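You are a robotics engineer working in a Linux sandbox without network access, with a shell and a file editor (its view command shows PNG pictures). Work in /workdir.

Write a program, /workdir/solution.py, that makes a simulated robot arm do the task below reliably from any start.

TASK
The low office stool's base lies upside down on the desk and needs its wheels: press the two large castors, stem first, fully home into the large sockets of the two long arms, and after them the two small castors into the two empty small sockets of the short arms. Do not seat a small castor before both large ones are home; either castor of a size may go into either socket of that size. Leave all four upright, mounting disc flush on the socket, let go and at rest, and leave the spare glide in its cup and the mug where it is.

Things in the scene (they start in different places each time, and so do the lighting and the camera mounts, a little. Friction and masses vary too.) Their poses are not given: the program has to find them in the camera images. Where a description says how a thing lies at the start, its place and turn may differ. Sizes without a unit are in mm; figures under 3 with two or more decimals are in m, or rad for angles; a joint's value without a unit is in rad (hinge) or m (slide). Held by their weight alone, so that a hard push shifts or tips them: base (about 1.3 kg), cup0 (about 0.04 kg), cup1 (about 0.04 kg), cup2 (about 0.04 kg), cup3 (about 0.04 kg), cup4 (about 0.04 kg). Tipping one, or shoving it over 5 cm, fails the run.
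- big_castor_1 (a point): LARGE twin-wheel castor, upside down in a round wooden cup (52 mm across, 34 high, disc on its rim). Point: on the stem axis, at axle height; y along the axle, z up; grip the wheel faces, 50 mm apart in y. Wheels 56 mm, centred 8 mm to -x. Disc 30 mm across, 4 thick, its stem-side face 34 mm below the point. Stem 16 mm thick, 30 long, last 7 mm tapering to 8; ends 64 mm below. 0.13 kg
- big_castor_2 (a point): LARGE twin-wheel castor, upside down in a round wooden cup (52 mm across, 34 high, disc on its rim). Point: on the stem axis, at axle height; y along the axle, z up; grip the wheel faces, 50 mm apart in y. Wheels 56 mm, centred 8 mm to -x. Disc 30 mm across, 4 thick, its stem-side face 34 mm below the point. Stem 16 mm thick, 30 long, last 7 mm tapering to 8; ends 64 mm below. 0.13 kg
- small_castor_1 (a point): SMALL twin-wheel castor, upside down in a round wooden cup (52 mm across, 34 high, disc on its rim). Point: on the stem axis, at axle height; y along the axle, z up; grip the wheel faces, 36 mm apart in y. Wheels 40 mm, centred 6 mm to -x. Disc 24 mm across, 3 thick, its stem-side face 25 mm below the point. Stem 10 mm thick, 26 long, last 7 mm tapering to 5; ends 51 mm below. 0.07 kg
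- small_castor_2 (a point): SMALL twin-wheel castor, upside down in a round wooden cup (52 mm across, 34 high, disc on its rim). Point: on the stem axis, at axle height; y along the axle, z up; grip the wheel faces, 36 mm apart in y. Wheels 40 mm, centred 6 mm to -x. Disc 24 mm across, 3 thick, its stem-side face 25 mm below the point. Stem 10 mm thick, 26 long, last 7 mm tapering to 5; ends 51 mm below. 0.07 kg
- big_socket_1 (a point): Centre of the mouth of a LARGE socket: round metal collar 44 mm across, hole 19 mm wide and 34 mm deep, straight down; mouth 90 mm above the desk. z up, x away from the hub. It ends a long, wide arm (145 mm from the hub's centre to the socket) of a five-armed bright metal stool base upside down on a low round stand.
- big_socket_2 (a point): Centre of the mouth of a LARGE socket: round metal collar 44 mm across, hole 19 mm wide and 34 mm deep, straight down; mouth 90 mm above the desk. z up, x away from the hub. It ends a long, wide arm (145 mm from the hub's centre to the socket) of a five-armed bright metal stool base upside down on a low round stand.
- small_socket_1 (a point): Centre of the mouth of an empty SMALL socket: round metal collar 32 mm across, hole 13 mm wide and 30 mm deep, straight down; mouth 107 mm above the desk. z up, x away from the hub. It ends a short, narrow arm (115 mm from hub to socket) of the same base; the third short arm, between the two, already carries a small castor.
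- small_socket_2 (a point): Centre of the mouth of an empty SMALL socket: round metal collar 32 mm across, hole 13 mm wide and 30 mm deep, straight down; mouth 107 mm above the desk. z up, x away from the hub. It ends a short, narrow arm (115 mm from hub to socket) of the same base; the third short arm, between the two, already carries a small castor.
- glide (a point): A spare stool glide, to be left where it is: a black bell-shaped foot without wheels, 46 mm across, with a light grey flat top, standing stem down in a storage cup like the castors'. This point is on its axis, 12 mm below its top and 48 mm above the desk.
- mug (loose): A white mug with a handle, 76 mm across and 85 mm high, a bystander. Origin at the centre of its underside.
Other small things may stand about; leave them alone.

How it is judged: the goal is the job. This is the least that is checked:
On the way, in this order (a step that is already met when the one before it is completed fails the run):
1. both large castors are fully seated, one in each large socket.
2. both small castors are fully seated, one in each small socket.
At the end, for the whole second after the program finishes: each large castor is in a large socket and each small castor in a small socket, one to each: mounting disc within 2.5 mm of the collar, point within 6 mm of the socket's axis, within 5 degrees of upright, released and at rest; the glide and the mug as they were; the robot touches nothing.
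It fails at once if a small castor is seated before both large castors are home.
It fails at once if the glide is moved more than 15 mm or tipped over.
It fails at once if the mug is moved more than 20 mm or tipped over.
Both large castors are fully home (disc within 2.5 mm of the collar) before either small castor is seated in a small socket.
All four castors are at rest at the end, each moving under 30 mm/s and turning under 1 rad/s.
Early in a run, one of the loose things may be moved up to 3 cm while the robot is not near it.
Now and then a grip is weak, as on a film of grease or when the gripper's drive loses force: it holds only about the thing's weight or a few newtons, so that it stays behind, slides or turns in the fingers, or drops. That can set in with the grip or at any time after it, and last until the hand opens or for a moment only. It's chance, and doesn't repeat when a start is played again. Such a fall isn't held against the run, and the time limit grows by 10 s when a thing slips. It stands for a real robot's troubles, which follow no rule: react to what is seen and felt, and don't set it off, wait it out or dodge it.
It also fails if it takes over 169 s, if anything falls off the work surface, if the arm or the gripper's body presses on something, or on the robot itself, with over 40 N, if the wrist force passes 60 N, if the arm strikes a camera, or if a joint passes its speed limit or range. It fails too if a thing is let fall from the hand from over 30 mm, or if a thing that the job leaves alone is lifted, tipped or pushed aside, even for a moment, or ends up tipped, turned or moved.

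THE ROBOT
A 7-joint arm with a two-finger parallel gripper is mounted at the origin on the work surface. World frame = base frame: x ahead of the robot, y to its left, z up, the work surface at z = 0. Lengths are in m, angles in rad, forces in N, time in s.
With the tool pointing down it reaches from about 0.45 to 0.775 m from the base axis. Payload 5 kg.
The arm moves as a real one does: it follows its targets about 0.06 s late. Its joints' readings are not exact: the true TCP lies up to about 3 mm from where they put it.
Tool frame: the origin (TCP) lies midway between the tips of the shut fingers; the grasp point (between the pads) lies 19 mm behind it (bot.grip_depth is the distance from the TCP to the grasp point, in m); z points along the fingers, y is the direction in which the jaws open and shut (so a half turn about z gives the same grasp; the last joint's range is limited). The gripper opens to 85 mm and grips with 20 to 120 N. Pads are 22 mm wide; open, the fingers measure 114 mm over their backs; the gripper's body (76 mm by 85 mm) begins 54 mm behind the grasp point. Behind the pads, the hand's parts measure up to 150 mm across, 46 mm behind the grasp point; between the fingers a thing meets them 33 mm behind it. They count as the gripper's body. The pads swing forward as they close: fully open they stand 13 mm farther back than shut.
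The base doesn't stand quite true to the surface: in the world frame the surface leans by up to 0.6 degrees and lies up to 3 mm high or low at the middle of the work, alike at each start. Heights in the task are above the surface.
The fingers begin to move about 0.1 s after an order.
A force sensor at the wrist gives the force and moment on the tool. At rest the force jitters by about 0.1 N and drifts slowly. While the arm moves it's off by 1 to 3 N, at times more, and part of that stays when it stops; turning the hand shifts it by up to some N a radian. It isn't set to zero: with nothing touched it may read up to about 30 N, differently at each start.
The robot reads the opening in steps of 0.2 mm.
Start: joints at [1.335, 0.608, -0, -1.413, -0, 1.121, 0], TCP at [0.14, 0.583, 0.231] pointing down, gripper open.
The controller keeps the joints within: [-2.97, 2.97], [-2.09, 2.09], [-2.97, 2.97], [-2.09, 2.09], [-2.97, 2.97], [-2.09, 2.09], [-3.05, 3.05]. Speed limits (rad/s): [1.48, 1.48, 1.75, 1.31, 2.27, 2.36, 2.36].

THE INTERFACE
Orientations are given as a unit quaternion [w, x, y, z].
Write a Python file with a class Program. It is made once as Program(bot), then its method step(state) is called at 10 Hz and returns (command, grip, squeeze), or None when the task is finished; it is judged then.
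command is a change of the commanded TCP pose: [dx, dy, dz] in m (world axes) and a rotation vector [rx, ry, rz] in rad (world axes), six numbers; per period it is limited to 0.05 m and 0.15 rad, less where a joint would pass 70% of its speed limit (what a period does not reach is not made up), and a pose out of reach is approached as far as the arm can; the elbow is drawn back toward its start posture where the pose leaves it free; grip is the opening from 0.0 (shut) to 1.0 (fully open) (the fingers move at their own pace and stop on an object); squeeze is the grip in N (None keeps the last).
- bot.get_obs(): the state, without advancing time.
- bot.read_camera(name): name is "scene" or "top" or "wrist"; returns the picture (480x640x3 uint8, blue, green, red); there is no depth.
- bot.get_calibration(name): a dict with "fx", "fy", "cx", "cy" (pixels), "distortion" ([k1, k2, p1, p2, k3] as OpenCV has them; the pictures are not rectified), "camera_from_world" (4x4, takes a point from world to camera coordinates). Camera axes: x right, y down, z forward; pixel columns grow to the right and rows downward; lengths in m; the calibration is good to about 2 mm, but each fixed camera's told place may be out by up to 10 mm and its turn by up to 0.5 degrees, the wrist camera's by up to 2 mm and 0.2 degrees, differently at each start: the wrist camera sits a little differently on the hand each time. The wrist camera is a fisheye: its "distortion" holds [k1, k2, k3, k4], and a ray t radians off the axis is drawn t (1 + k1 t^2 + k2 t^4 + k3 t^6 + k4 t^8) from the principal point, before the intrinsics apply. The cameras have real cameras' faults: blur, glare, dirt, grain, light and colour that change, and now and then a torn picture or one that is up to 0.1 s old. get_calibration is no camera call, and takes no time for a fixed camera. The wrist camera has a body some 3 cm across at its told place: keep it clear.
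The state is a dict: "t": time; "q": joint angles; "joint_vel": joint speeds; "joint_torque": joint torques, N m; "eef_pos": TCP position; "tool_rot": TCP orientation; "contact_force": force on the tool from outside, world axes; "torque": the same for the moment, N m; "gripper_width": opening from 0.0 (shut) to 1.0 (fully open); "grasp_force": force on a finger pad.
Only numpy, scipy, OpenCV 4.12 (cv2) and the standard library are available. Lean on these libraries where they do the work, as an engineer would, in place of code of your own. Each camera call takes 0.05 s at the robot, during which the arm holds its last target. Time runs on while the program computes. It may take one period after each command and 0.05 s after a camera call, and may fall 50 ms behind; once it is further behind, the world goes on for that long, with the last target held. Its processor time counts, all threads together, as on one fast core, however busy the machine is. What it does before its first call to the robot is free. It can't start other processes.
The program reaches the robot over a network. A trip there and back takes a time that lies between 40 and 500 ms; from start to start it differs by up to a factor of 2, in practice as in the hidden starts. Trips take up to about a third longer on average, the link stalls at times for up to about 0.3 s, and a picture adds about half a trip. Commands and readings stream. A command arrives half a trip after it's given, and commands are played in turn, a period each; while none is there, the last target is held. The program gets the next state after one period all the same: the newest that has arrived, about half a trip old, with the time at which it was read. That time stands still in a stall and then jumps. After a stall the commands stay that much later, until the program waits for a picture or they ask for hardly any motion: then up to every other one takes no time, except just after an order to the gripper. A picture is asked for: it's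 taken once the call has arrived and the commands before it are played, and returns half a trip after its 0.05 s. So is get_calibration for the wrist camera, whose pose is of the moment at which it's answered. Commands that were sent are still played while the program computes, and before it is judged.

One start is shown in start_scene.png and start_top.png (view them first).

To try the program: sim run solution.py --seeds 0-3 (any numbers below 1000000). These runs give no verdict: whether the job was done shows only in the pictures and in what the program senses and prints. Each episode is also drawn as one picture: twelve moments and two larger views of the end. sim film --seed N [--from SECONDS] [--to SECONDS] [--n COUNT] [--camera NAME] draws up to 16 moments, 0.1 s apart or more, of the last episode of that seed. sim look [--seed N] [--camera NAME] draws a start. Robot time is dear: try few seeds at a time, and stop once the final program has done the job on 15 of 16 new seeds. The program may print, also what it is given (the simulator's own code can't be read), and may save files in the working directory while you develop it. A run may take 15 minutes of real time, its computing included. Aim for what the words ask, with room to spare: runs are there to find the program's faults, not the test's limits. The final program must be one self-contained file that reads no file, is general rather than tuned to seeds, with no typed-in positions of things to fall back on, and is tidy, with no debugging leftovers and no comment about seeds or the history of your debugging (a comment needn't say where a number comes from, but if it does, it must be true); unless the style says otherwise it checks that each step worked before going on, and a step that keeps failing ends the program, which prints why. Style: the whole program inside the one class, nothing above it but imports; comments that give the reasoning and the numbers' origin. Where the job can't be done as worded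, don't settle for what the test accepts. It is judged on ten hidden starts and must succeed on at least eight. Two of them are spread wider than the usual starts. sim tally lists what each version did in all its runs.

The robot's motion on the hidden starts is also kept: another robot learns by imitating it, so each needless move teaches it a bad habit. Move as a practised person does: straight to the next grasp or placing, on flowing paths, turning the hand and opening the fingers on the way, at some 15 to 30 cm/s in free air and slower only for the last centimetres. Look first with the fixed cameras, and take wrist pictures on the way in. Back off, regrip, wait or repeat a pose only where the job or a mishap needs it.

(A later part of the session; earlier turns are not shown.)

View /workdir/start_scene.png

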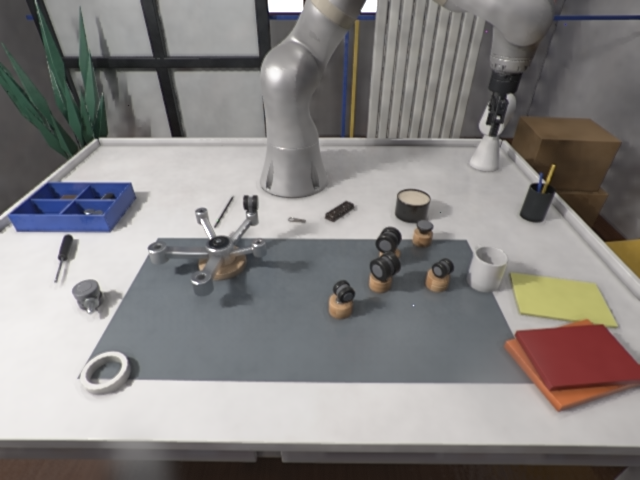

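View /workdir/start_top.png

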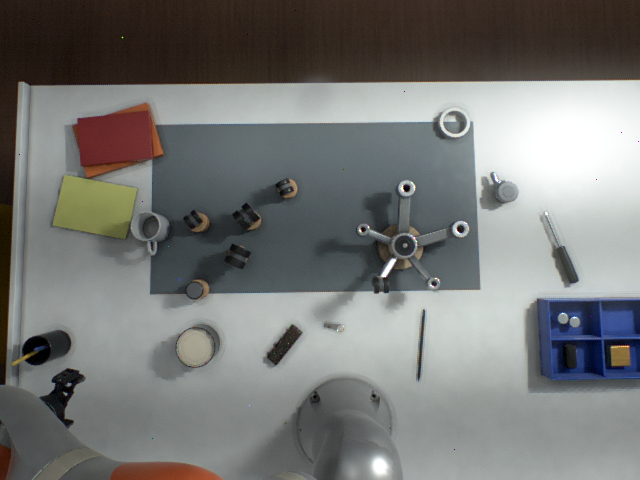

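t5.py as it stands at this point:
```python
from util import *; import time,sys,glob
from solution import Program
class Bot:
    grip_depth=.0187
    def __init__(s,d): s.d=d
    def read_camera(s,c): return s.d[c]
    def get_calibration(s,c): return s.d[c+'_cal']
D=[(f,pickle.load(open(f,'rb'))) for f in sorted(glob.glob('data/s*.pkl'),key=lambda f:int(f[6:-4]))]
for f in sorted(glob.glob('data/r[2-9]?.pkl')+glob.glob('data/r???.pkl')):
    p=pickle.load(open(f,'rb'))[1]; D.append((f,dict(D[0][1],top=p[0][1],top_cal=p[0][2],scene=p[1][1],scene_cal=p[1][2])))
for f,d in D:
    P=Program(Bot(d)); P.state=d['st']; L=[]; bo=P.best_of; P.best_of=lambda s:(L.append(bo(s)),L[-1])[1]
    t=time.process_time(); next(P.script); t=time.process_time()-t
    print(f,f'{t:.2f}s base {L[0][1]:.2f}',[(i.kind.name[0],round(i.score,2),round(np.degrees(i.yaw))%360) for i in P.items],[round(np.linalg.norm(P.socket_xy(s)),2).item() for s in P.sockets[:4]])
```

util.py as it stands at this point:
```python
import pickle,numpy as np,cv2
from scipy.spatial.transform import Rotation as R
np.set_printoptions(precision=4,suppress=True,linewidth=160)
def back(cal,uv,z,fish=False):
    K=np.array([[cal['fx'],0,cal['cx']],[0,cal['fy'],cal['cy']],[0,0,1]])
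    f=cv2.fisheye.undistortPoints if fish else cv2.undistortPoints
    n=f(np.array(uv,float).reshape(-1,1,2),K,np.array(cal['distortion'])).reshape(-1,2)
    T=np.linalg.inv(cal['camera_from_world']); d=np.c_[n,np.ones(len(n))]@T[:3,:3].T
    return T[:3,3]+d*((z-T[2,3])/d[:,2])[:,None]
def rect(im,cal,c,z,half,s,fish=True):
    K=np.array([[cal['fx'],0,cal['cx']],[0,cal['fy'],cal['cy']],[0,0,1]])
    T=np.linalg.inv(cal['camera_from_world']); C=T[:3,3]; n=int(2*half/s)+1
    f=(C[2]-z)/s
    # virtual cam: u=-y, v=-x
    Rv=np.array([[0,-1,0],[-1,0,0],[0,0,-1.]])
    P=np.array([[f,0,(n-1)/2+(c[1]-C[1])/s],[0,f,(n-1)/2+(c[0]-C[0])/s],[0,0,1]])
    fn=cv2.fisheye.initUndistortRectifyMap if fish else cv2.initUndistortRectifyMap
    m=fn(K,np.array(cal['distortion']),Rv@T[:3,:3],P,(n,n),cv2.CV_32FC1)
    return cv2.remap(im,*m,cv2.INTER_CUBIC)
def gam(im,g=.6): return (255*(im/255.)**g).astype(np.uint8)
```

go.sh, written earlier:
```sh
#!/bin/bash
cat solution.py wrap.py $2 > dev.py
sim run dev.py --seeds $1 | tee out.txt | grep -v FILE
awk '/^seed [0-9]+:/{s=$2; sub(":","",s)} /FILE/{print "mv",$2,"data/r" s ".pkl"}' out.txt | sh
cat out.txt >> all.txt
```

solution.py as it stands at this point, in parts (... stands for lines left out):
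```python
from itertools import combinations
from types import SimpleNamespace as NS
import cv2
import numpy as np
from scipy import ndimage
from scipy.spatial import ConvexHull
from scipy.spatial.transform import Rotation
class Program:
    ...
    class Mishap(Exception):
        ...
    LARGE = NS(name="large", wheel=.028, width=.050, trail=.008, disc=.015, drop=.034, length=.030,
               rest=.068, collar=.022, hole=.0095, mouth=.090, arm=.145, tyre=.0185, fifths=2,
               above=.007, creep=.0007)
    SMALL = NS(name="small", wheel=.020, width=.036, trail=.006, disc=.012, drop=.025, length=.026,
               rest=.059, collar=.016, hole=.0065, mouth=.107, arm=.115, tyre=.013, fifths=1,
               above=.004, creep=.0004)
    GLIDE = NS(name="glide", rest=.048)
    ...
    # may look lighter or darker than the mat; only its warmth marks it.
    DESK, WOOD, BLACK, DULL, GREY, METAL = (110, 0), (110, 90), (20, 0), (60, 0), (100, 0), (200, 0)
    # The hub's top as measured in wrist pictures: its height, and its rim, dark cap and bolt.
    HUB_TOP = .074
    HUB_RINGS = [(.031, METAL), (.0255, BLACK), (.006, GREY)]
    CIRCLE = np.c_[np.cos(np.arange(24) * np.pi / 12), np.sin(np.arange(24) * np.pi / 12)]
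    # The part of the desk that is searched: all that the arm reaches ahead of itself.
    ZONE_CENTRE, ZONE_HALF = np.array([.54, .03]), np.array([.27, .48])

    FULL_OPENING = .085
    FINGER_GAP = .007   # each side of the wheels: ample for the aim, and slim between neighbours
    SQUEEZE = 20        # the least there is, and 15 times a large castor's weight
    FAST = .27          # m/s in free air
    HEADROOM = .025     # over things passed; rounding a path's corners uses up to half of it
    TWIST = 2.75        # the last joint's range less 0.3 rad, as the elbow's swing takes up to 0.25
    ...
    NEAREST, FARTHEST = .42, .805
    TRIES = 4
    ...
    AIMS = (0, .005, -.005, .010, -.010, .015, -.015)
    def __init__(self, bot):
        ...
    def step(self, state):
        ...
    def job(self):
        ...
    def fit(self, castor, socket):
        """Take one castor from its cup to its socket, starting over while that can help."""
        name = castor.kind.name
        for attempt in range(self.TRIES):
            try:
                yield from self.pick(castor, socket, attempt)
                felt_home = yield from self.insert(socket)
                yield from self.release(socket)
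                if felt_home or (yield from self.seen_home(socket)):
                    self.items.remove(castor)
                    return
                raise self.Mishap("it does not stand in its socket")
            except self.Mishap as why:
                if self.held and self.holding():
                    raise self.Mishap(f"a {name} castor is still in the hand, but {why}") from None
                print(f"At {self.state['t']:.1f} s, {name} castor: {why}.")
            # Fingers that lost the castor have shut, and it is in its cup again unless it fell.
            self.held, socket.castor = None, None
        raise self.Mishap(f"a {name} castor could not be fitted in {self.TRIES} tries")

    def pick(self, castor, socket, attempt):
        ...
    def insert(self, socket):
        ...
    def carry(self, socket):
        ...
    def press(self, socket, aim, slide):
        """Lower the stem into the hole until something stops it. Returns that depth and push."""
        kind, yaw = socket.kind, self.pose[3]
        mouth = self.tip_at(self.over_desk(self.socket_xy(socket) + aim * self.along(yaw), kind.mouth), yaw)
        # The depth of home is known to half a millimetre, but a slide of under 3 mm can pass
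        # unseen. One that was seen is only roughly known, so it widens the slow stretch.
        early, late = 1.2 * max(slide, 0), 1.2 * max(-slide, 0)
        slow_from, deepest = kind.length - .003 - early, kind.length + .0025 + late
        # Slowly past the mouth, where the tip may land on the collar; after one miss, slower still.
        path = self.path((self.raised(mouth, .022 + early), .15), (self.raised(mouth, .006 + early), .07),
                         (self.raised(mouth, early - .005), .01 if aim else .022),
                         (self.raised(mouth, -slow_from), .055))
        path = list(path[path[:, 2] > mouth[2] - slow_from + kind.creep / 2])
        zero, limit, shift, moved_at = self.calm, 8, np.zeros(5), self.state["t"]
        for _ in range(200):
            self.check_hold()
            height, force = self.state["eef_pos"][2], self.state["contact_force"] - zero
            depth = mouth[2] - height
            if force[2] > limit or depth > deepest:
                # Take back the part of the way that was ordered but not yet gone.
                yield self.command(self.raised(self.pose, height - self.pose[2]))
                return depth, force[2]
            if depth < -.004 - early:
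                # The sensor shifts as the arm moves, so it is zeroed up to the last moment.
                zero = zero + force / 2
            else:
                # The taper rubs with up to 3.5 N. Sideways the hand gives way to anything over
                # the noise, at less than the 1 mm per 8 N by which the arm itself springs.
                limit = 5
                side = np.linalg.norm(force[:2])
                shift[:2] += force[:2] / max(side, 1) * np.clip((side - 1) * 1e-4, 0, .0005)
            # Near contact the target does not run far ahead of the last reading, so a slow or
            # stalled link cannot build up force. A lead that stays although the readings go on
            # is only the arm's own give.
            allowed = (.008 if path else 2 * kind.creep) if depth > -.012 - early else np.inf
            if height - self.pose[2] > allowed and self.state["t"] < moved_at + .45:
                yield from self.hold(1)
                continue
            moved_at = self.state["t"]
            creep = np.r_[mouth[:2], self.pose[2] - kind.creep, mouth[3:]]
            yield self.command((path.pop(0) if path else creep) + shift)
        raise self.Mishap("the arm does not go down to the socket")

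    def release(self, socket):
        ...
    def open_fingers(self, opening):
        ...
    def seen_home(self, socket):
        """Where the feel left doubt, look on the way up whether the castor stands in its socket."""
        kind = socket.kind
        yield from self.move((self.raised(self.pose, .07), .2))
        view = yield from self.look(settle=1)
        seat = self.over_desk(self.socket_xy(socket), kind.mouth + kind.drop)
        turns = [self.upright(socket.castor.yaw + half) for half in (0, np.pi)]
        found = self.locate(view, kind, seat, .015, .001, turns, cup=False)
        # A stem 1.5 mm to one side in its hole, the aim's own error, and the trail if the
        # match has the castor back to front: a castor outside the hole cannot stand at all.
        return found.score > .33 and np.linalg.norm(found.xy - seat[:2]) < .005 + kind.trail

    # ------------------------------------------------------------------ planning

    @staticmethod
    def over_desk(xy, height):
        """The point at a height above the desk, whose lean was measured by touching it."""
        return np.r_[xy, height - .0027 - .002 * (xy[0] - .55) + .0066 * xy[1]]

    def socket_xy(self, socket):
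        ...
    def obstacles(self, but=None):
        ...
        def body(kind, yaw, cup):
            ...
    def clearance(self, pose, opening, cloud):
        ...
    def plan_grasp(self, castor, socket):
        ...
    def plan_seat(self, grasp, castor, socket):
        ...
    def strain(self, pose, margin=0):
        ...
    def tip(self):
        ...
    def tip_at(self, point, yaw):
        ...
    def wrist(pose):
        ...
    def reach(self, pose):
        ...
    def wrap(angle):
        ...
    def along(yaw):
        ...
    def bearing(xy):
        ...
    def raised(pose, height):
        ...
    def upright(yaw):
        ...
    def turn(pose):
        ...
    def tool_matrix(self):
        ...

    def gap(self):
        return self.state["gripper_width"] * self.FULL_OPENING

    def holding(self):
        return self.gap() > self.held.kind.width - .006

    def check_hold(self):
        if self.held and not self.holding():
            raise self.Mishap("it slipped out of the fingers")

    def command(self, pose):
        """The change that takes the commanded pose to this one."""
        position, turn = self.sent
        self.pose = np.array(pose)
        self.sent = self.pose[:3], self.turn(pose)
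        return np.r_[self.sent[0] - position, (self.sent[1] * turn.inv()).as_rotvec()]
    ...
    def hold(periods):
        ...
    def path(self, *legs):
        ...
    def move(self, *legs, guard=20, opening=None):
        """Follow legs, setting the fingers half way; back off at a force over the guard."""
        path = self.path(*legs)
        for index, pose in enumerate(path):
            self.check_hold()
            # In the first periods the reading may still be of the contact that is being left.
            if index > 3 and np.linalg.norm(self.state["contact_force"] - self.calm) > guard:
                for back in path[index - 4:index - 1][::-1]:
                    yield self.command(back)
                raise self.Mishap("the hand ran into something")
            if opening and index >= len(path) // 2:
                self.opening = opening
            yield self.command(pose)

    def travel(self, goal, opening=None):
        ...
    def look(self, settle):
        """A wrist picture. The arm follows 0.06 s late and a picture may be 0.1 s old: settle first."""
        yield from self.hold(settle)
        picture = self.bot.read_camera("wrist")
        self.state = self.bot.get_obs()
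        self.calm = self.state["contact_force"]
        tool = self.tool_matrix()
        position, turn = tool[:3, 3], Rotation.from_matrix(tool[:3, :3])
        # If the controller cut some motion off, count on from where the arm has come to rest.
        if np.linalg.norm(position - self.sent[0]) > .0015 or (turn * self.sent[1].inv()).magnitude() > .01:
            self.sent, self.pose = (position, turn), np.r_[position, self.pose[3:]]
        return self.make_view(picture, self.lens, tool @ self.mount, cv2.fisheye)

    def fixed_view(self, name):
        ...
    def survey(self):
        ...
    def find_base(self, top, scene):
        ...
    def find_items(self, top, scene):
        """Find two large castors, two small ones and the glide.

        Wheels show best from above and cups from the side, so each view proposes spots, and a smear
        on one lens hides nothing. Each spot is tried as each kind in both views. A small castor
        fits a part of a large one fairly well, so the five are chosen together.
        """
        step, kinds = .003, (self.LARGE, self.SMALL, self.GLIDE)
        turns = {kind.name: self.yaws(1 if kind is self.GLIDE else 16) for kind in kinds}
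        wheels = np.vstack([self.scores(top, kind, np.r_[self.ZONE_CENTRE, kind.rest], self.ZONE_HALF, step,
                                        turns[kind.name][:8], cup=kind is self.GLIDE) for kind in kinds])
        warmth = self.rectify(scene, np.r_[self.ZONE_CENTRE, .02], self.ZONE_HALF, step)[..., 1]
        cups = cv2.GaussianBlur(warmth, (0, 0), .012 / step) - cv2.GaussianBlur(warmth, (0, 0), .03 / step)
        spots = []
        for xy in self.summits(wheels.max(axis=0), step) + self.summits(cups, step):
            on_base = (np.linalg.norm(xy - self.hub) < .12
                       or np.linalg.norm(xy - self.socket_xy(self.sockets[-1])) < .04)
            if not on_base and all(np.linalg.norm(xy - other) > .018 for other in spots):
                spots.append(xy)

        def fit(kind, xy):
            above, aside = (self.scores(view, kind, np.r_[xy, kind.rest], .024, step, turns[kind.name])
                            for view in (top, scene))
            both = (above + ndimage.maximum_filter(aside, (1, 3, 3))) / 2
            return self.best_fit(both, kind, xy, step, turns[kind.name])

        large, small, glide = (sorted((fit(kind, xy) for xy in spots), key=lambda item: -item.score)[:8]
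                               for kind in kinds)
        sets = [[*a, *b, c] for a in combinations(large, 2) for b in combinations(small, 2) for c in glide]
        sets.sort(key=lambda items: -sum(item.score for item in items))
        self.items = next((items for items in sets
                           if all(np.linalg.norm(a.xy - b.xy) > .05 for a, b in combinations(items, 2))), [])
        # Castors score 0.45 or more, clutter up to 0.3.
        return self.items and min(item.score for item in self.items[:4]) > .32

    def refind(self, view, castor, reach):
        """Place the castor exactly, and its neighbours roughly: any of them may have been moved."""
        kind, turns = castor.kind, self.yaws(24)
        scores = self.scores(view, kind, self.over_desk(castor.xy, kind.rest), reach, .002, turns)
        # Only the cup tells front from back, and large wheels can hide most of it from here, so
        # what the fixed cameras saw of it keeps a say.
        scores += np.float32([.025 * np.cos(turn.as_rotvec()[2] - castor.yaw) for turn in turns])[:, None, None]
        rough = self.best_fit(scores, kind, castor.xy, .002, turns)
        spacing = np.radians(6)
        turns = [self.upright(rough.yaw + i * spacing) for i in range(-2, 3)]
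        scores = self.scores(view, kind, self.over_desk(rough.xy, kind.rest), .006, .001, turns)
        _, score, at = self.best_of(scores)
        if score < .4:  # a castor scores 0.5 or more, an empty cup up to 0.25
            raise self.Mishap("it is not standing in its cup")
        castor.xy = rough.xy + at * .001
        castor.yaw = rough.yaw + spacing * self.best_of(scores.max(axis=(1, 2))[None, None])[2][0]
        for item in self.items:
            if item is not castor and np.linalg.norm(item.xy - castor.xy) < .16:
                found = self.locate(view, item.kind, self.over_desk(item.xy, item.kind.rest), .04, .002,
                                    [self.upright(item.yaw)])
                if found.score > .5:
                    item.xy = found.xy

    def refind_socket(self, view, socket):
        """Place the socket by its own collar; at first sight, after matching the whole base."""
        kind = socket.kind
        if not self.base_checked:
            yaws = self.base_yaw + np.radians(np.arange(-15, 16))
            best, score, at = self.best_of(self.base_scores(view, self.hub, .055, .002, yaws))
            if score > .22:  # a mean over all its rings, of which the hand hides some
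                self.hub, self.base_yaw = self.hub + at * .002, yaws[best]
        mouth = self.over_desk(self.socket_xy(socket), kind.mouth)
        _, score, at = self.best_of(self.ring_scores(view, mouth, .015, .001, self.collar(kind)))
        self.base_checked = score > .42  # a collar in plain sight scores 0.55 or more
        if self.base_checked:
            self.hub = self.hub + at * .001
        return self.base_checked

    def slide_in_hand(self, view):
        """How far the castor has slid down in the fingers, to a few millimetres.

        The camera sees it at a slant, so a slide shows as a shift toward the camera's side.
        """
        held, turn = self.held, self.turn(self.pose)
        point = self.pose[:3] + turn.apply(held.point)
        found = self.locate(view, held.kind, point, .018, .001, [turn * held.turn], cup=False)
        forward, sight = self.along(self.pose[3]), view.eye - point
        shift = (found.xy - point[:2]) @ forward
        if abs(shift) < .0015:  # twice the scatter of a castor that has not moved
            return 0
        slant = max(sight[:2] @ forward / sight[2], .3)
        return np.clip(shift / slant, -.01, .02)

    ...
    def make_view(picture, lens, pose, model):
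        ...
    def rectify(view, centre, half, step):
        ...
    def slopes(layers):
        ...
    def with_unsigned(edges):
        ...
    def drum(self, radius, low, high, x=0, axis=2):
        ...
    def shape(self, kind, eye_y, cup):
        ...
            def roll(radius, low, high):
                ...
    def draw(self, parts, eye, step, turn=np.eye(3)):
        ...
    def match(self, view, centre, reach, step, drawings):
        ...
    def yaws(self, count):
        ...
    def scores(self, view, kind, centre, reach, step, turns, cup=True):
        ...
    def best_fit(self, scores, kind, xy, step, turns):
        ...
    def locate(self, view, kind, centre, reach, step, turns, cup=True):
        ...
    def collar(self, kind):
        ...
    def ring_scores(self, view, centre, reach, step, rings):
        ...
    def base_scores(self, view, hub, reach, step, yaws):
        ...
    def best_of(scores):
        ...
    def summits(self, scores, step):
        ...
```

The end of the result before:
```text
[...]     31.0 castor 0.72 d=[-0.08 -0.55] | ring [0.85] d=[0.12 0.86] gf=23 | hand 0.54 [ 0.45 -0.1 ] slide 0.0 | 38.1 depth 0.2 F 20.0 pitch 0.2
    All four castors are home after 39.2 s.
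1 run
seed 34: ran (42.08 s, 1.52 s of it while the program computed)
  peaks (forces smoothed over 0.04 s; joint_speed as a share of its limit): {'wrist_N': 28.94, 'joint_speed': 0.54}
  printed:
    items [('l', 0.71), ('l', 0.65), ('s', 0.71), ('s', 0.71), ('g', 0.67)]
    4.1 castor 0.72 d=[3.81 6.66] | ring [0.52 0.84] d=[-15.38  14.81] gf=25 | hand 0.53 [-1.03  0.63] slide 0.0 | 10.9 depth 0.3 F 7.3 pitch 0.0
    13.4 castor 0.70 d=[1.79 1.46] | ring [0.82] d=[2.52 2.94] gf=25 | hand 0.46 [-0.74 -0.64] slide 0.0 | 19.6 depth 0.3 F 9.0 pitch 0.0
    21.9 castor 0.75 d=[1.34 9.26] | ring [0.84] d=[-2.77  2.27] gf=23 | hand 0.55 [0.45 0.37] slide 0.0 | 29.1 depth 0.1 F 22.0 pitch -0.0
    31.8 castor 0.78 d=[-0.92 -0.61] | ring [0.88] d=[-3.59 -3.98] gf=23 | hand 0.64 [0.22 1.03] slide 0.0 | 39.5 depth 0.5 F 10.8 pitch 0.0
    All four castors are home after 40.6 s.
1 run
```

```bash
cd /workdir; python3 - <<'E'
s=open('solution.py').read()
def rep(a,b):
    global s
    assert s.count(a)==1,(s.count(a),a)
    s=s.replace(a,b)
a=s.index("    def refind_socket("); b=s.index("    def slide_in_hand")
s=s[:a]+'''    def refind_base(self, view, least):
        """Match the whole base, within the top camera's error and the 3 cm it may have been moved.

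        The score is a mean over all its rings, and the hand hides some of them.
        """
        yaws = self.base_yaw + np.radians(np.arange(-15, 16))
        best, score, at = self.best_of(self.base_scores(view, self.hub, .055, .002, yaws))
        if score > least:
            self.hub, self.base_yaw = self.hub + at * .002, yaws[best]

    def refind_socket(self, view, socket):
        """Place the socket by its own collar; at first sight, or failing that, by way of the base."""
        kind = socket.kind
        for by_base in (False, True) if self.base_checked else (True,):
            if by_base:
                self.refind_base(view, least=.17)  # one clear collar in five rings
            mouth = self.over_desk(self.socket_xy(socket), kind.mouth)
            _, score, at = self.best_of(self.ring_scores(view, mouth, .015, .001, self.collar(kind)))
            self.base_checked = score > .45  # a collar in plain sight scores 0.6 or more
            if self.base_checked:
                self.hub = self.hub + at * .001
                return True
        return False

'''+s[b:]
rep('''                    item.xy = found.xy
''','''                    item.xy = found.xy
        if not self.base_checked:
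            self.refind_base(view, least=.33)  # two clear collars in five rings
''')
open('solution.py','w').write(s)
E
cat > inj.py <<'E'
Dev=Program
class Program(Dev):
    n=-1
    def fit(s,c,k):
        s.n+=1; s.first=True; s.mode=MODES[s.n]; print('>>> inject',s.mode); yield from super().fit(c,k)
    def refind(s,view,c,reach):
        super().refind(view,c,reach)
        if s.mode=='flip' and s.first: c.xy=c.xy-2*c.kind.trail*s.along(c.yaw); c.yaw+=np.pi
    def pick(s,c,k,a):
        ab=c.kind.above
        if s.mode=='slide': c.kind.above+=.012
        yield from super().pick(c,k,a)
        c.kind.above=ab
        if s.mode=='slide': s.held.point=s.held.point-[0,0,.012]
        if s.mode=='stay' and s.first:
            h=s.held; s.held=None; s.opening=c.kind.width+.004; yield from s.hold(3); yield from s.move((s.raised(s.pose,.05),.2)); s.opening=0; s.held=h
        s.first=False
    def carry(s,k):
        if s.mode=='drop':
            for i,c in enumerate(super().carry(k)):
                if i==12: s.opening=.085
                if i==16: s.opening=0
                yield c
        return (yield from super().carry(k))
    def refind_socket(s,v,k):
        r=super().refind_socket(v,k)
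        if s.mode=='aim': s.hub=s.hub+.008*s.along(s.pose[3])
        return r
E
(echo "MODES=['stay','slide','aim','flip']"; cat inj.py) > i1.py; (echo "MODES=['flip','aim','slide','stay']"; cat inj.py) > i2.py;  (echo "MODES=['drop']"; cat inj.py) > i3.py; sed -i 's/>75/>130/' wrap.py
./go.sh 12-12 i1.py | grep -v drawn; ./go.sh 13-13 i2.py | grep -v drawn; ./go.sh 14-14 i3.py | grep -v drawn
```

```text
seed 12: ran (50.07 s, 2.12 s of it while the program computed)
  peaks (forces smoothed over 0.04 s; joint_speed as a share of its limit): {'wrist_N': 26.03, 'joint_speed': 0.48}
  printed:
    items [('l', 0.61), ('l', 0.6), ('s', 0.65), ('s', 0.56), ('g', 0.6)]
    >>> inject stay
    At 6.9 s, large castor: it slipped out of the fingers.
    4.1 castor 0.64 d=[-2.56 -6.06] 7.6 castor 0.62 d=[0.41 0.49] | ring [0.57 0.79] d=[-0.45 -2.12] gf=22 | hand 0.58 [-1.43 -0.12] slide 0.0 | 15.0 depth 0.4 F 7.8 pitch 0.0
    >>> inject slide
    18.0 castor 0.62 d=[-1.2   0.07] | ring [0.83] d=[ 0.49 -0.65] gf=24 | hand 0.29 [ 9.84 -0.87] slide 15.2 | 25.3 depth -11.5 F 6.3 pitch -0.0
       seen_home True 0.58 [0.14 1.57]
    >>> inject aim
    28.6 castor 0.72 d=[-0.31  0.35] | ring [0.8] d=[-0.78  1.22] gf=21 | hand 0.62 [-0.65 -0.17] slide 0.0 | 34.4 depth -24.7 F 28.1 pitch -0.2
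    At 34.4 s, small castor: its stem missed the hole.
    | ring [0.82] d=[3.67 7.18] gf=20 | hand 0.60 [-0.65 -0.22] slide 0.0 | 38.1 depth -24.9 F 18.8 pitch -0.2
    At 38.1 s, small castor: its stem missed the hole.
    | ring [0.81] d=[4.6  6.53] gf=20 | hand 0.60 [-0.77 -0.42] slide 0.0 | 43.8 depth 0.3 F 15.1 pitch -0.2
       seen_home False 0.74 [10.77 14.45]
    At 45.1 s, small castor: it does not stand in its socket.
    At 46.9 s, small castor: it is not standing in its cup.
    At 47.7 s, small castor: it is not standing in its cup.
    At 48.6 s, small castor: it is not standing in its cup.
    Stopped at 48.5 s: a small castor could not be fitted in 4 tries.
    46.9 castor 0.30 d=[0. 0.] 47.7 castor 0.31 d=[0. 0.] 48.6 castor 0.30 d=[0. 0.] 
1 run
seed 13: ran (70.42 s, 1.64 s of it while the program computed)
  peaks (forces smoothed over 0.04 s; joint_speed as a share of its limit): {'wrist_N': 20.76, 'joint_speed': 0.51}
  printed:
    items [('l', 0.69), ('l', 0.63), ('s', 0.71), ('s', 0.67), ('g', 0.66)]
    >>> inject flip
    4.0 castor 0.73 d=[-8.69 -6.85] | ring [0.6  0.91] d=[-13.23 -32.36] gf=22 | hand 0.53 [-0.72 -1.26] slide 0.0 | 10.1 depth -29.2 F 10.5 pitch -0.0
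    At 10.1 s, large castor: its stem missed the hole.
    | ring [0.85] d=[0.27 0.35] gf=22 | hand 0.54 [-0.75 -1.48] slide 0.0 | 13.5 depth -29.1 F 9.0 pitch -0.0
    At 13.5 s, large castor: its stem missed the hole.
    | ring [0.85] d=[0.11 0.07] gf=22 | hand 0.54 [-0.71 -1.3 ] slide 0.0 | 17.0 depth -29.2 F 9.8 pitch -0.0
    At 17.0 s, large castor: its stem missed the hole.
    | ring [0.85] d=[0.03 0.06] gf=22 | hand 0.54 [-0.7  -1.34] slide 0.0 | 22.4 depth 0.4 F 8.4 pitch -0.0
       seen_home True 0.77 [-6.54 -0.13]
    >>> inject aim
    26.3 castor 0.73 d=[-2.22  0.42] | ring [0.84] d=[-1.92 -2.61] gf=23 | hand 0.48 [-0.38 -0.88] slide 0.0 | 31.7 depth -29.1 F 7.1 pitch -0.0
    At 31.7 s, large castor: its stem missed the hole.
    | ring [0.85] d=[-7.82  1.91] gf=23 | hand 0.49 [-0.59 -0.94] slide 0.0 | 35.2 depth -29.1 F 6.7 pitch -0.0
    At 35.2 s, large castor: its stem missed the hole.
    | ring [0.85] d=[-7.85  1.77] gf=23 | hand 0.49 [-0.59 -0.93] slide 0.0 | 40.4 depth 0.4 F 7.5 pitch -0.0
       seen_home True 0.65 [-5.26 -0.11]
    >>> inject slide
    44.3 castor 0.78 d=[-1.95 -0.27] | ring [0.8] d=[-10.44   8.79] gf=20 | hand 0.46 [ 9.39 -2.93] slide 14.6 | 53.3 depth -11.8 F 16.3 pitch -0.0
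       seen_home True 0.78 [-0.74 -0.29]
    >>> inject stay
    At 59.9 s, small castor: it slipped out of the fingers.
    57.2 castor 0.74 d=[ 0.48 -1.83] 60.7 castor 0.70 d=[ 0.98 -0.89] | ring [0.77] d=[ 7.47 -5.75] gf=23 | hand 0.57 [-0.9  -1.82] slide 0.0 | 67.9 depth 0.2 F 9.6 pitch -0.0
    All four castors are home after 69.0 s.
1 run
seed 14: ran (12.22 s, 1.73 s of it while the program computed)
  peaks (forces smoothed over 0.04 s; joint_speed as a share of its limit): {'wrist_N': 6.23, 'joint_speed': 0.42}
  printed:
    items [('l', 0.74), ('l', 0.66), ('s', 0.73), ('s', 0.71), ('g', 0.6)]
    >>> inject drop
    At 7.0 s, large castor: it slipped out of the fingers.
    At 9.0 s, large castor: it is not standing in its cup.
    At 9.9 s, large castor: it is not standing in its cup.
    At 10.7 s, large castor: it is not standing in its cup.
    Stopped at 10.6 s: a large castor could not be fitted in 4 tries.
    3.5 castor 0.76 d=[ 2.27 -9.76] 9.0 castor 0.17 d=[0. 0.] 9.9 castor 0.17 d=[0. 0.] 10.7 castor 0.18 d=[0. 0.] 
1 run
```

```bash
cd /workdir; python3 - <<'E'
s=open('solution.py').read()
def rep(a,b):
    global s
    assert s.count(a)==1,(s.count(a),a)
    s=s.replace(a,b)
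a=s.index("        turns = [self.upright(socket.castor.yaw + half)"); b=s.index("    # ------------------------------------------------------------------ planning")
s=s[:a]+'''        found = self.locate(view, kind, seat, .025, .001, [self.upright(socket.castor.yaw)], cup=False)
        # Whichever way round it stands, its wheels are one trail from the socket's axis. A castor
        # outside the hole cannot stay up there at all, so the limit can be generous.
        wheels = found.xy - kind.trail * self.along(found.yaw)
        return found.score > .35 and np.linalg.norm(wheels - seat[:2]) < kind.trail + .009

'''+s[b:]
rep('''            self.check_hold()
            height, force''','''            if not self.holding():
                return kind.length, 0  # it may have dropped home by itself, which only a look can tell
            height, force''')
rep('''    def check_hold(self):
        if self.held and not self.holding():
            raise self.Mishap("it slipped out of the fingers")

''','')
rep('''            self.check_hold()
''','''            if self.held and not self.holding():
                raise self.Mishap("it slipped out of the fingers")
''')
rep('''        self.state = self.bot.get_obs()
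''','''        self.state = self.bot.get_obs()
        # After a stall of the link the newest reading can be from before the arm came to rest.
        for _ in range(5):
            if abs(self.state["joint_vel"]).max() < .03:
                break
            yield from self.hold(1)
''')
rep("np.array([.54, .03]), np.array([.27, .48])","np.array([.54, .02]), np.array([.28, .50])")
rep("an empty cup up to 0.25","an empty cup about 0.3")
rep("# Castors score 0.45 or more, clutter up to 0.3.","# Castors score 0.5 or more, even under a smear, and clutter about 0.3.")
rep("self.items[:4]) > .32","self.items[:4]) > .35")
rep('''        raise self.Mishap(f"a {name} castor could not be fitted in {self.TRIES} tries")''','''        raise self.Mishap(f"a {name} castor could not be fitted in {self.TRIES} tries; the last time, {reason}")''')
rep('''                print(f"At {self.state['t']:.1f} s, {name} castor: {why}.")
''','''                reason = str(why)
                print(f"At {self.state['t']:.1f} s, {name} castor: {reason}.")
''')
rep('''            # Fingers that lost the castor have shut, and it is in its cup again unless it fell.
''','''            # A castor that stayed behind is in its cup. One that fell on the desk is beyond help
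            # here: the cameras do not show which way its stem points.
''')
open('solution.py','w').write(s)
E
python3 t5.py | cut -c1-125 | sort -k4 | sed -n '1,3p'; ./go.sh 12-12 i1.py | grep -v drawn
python3 - <<'E'
from util import *
log,pics,_=pickle.load(open('data/r37.pkl','rb'))
t=np.array([l[0]['t'] for l in log]);p=np.array([l[0]['eef_pos'] for l in log]);v=np.linalg.norm(np.diff(p,axis=0),axis=1)/np.maximum(np.diff(t),.01);yaw=np.array([l[1][3] for l in log])
im=np.full((900,1600,3),255,np.uint8)
def pl(x,y,c): cv2.polylines(im,[np.c_[x,y].astype(np.int32)],False,c,1,cv2.LINE_AA)
for k in range(4): pl([0,1600],[300-k*90]*2,(200,200,200))
pl(t[1:]*40,300-v*900,(255,0,0)); pl(t*40,300-p[:,2]*900,(0,0,255)); pl(t*40,150-yaw*40,(0,160,0))
pl(400-(p[:,1]-.15)*800,880-(p[:,0]-.1)*800,(0,0,0)); pl(1200-(p[:,1]-.15)*900,800-p[:,2]*900*1.5,(0,0,0))
cv2.imwrite('m.png',im)
E
```

View /workdir/m.png

```text
data/s6.pkl 1.21s base 0.77 [('l', 0.74, 337), ('l', 0.69, 202), ('s', 0.73, 135), ('s', 0.7, 292), ('g', 0.66, 0)] [0.64, 0.
data/r31.pkl 1.25s base 0.82 [('l', 0.75, 45), ('l', 0.65, 202), ('s', 0.7, 337), ('s', 0.67, 68), ('g', 0.61, 0)] [0.59, 0.6
data/s10.pkl 1.15s base 0.83 [('l', 0.75, 45), ('l', 0.66, 68), ('s', 0.72, 112), ('s', 0.68, 247), ('g', 0.66, 0)] [0.7, 0.6
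seed 12: ran (63.18 s, 1.99 s of it while the program computed)
  peaks (forces smoothed over 0.04 s; joint_speed as a share of its limit): {'wrist_N': 42.48, 'joint_speed': 0.48}
  printed:
    items [('l', 0.62), ('l', 0.59), ('s', 0.65), ('s', 0.56), ('g', 0.6)]
    >>> inject stay
    At 7.1 s, large castor: it slipped out of the fingers.
    4.3 castor 0.65 d=[-2.53 -5.95] 7.8 castor 0.62 d=[0.35 0.37] | ring [0.56 0.78] d=[-0.77 -2.85] gf=23 | hand 0.59 [-1.17  0.34] slide 0.0 | 15.3 depth 0.7 F 10.1 pitch -0.0
    >>> inject slide
    18.3 castor 0.61 d=[-1.05  0.14] | ring [0.83] d=[ 0.45 -0.62] gf=23 | hand 0.28 [ 2.71 -1.35] slide 4.2 | 23.9 depth -10.8 F 9.0 pitch 0.0
       seen_home True 0.6 [-0.    2.03]
    >>> inject aim
    27.2 castor 0.72 d=[-0.27  0.3 ] | ring [0.81] d=[-0.95  1.19] gf=22 | hand 0.60 [-0.52 -0.21] slide 0.0 | 32.9 depth -24.9 F 21.4 pitch -0.2
    At 32.9 s, small castor: its stem missed the hole.
    | ring [0.81] d=[ 1.66 -5.33] gf=23 | hand 0.60 [-0.53 -0.17] slide 0.0 | 36.9 depth -24.7 F 8.4 pitch -0.2
    At 36.9 s, small castor: its stem missed the hole.
    | ring [0.81] d=[4.69 6.69] gf=23 | hand 0.58 [-0.6  -0.37] slide 0.0 | 40.7 depth -24.6 F 6.5 pitch -0.2
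    At 40.7 s, small castor: its stem missed the hole.
    | ring [0.79] d=[4.66 6.58] gf=23 | hand 0.61 [-0.6  -0.28] slide 0.0 | 46.5 depth 0.7 F 11.3 pitch -0.2
       seen_home True 0.71 [ -7.62 -12.18]
    >>> inject flip
    50.5 castor 0.76 d=[-1.49 -1.42] | ring [0.42 0.75 0.79] d=[ 1.97 14.43] gf=23 | hand 0.62 [-0.21 -0.41] slide 0.0 | 55.6 depth -24.8 F 31.8 pitch -0.0
    At 55.6 s, small castor: its stem missed the hole.
    | ring [0.79] d=[-0.2   0.28] gf=23 | hand 0.60 [-0.2 -0.3] slide 0.0 | 59.8 depth -6.0 F 15.2 pitch -0.0
       seen_home True 0.72 [-2.8  -4.95]
    All four castors are home after 61.8 s.
1 run
```

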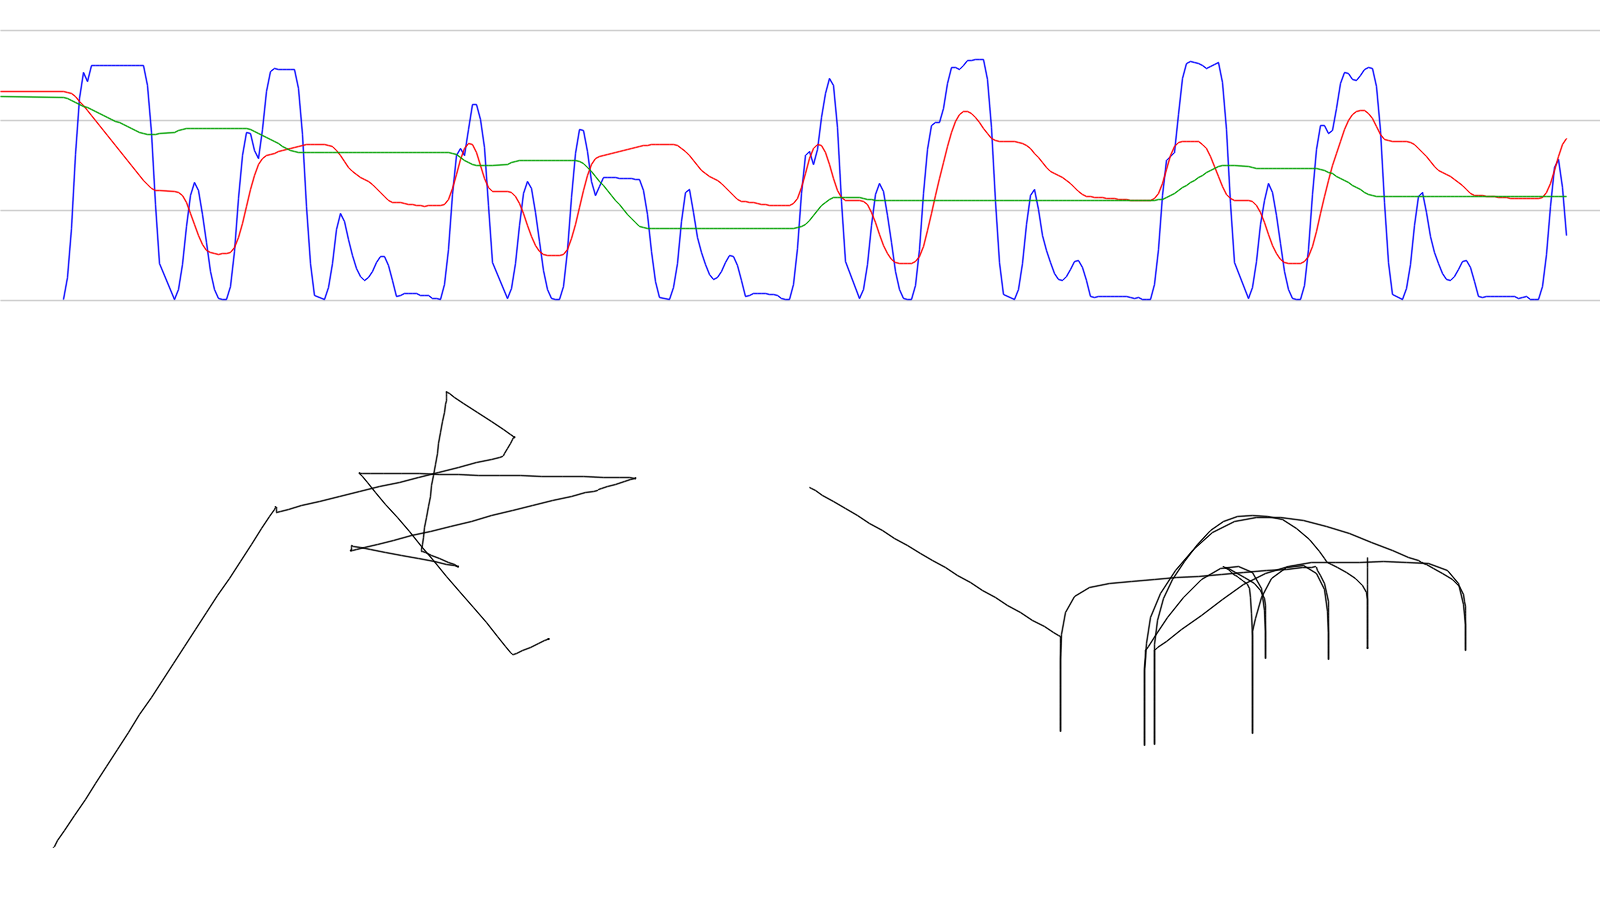

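```bash
cd /workdir; sed -i 's/\.01 if aim else \.022/.01 if aim else .018/' solution.py; ls -t pics/film_*_12.png | head -1 | xargs -I{} cp {} m.png; sim run solution.py --seeds 100-107
```

View /workdir/m.png

```text
seed 100: ran (45.76 s, 1.68 s of it while the program computed)
  peaks (forces smoothed over 0.04 s; joint_speed as a share of its limit): {'wrist_N': 18.09, 'joint_speed': 0.54}
  printed:
    All four castors are home after 44.4 s.
seed 101: ran (42.22 s, 1.82 s of it while the program computed)
  peaks (forces smoothed over 0.04 s; joint_speed as a share of its limit): {'wrist_N': 20.76, 'joint_speed': 0.57}
  printed:
    All four castors are home after 40.9 s.
seed 102: ran (46.08 s, 1.56 s of it while the program computed)
  peaks (forces smoothed over 0.04 s; joint_speed as a share of its limit): {'wrist_N': 14.23, 'joint_speed': 0.5}
  printed:
    All four castors are home after 44.6 s.
seed 103: ran (44.98 s, 1.56 s of it while the program computed)
  peaks (forces smoothed over 0.04 s; joint_speed as a share of its limit): {'wrist_N': 11.71, 'joint_speed': 0.56}
  printed:
    All four castors are home after 43.6 s.
seed 104: ran (48.03 s, 1.57 s of it while the program computed)
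  peaks (forces smoothed over 0.04 s; joint_speed as a share of its limit): {'wrist_N': 12.19, 'joint_speed': 0.59}
  printed:
    All four castors are home after 46.6 s.
seed 105: ran (46.09 s, 1.69 s of it while the program computed)
  peaks (forces smoothed over 0.04 s; joint_speed as a share of its limit): {'wrist_N': 24.82, 'joint_speed': 0.49}
  printed:
    All four castors are home after 44.6 s.
seed 106: ran (44.8 s, 1.62 s of it while the program computed)
  peaks (forces smoothed over 0.04 s; joint_speed as a share of its limit): {'wrist_N': 13.83, 'joint_speed': 0.44}
  printed:
    All four castors are home after 43.5 s.
seed 107: ran (43.27 s, 1.69 s of it while the program computed)
  peaks (forces smoothed over 0.04 s; joint_speed as a share of its limit): {'wrist_N': 25.48, 'joint_speed': 0.51}
  printed:
    All four castors are home after 41.9 s.
seed 100 drawn, picture: /workdir/pics/film_58_100.png
seed 101 drawn, picture: /workdir/pics/film_58_101.png
seed 102 drawn, picture: /workdir/pics/film_58_102.png
seed 103 drawn, picture: /workdir/pics/film_58_103.png
seed 104 drawn, picture: /workdir/pics/film_58_104.png
seed 105 drawn, picture: /workdir/pics/film_58_105.png
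seed 106 drawn, picture: /workdir/pics/film_58_106.png
seed 107 drawn, picture: /workdir/pics/film_58_107.png
8 run
```

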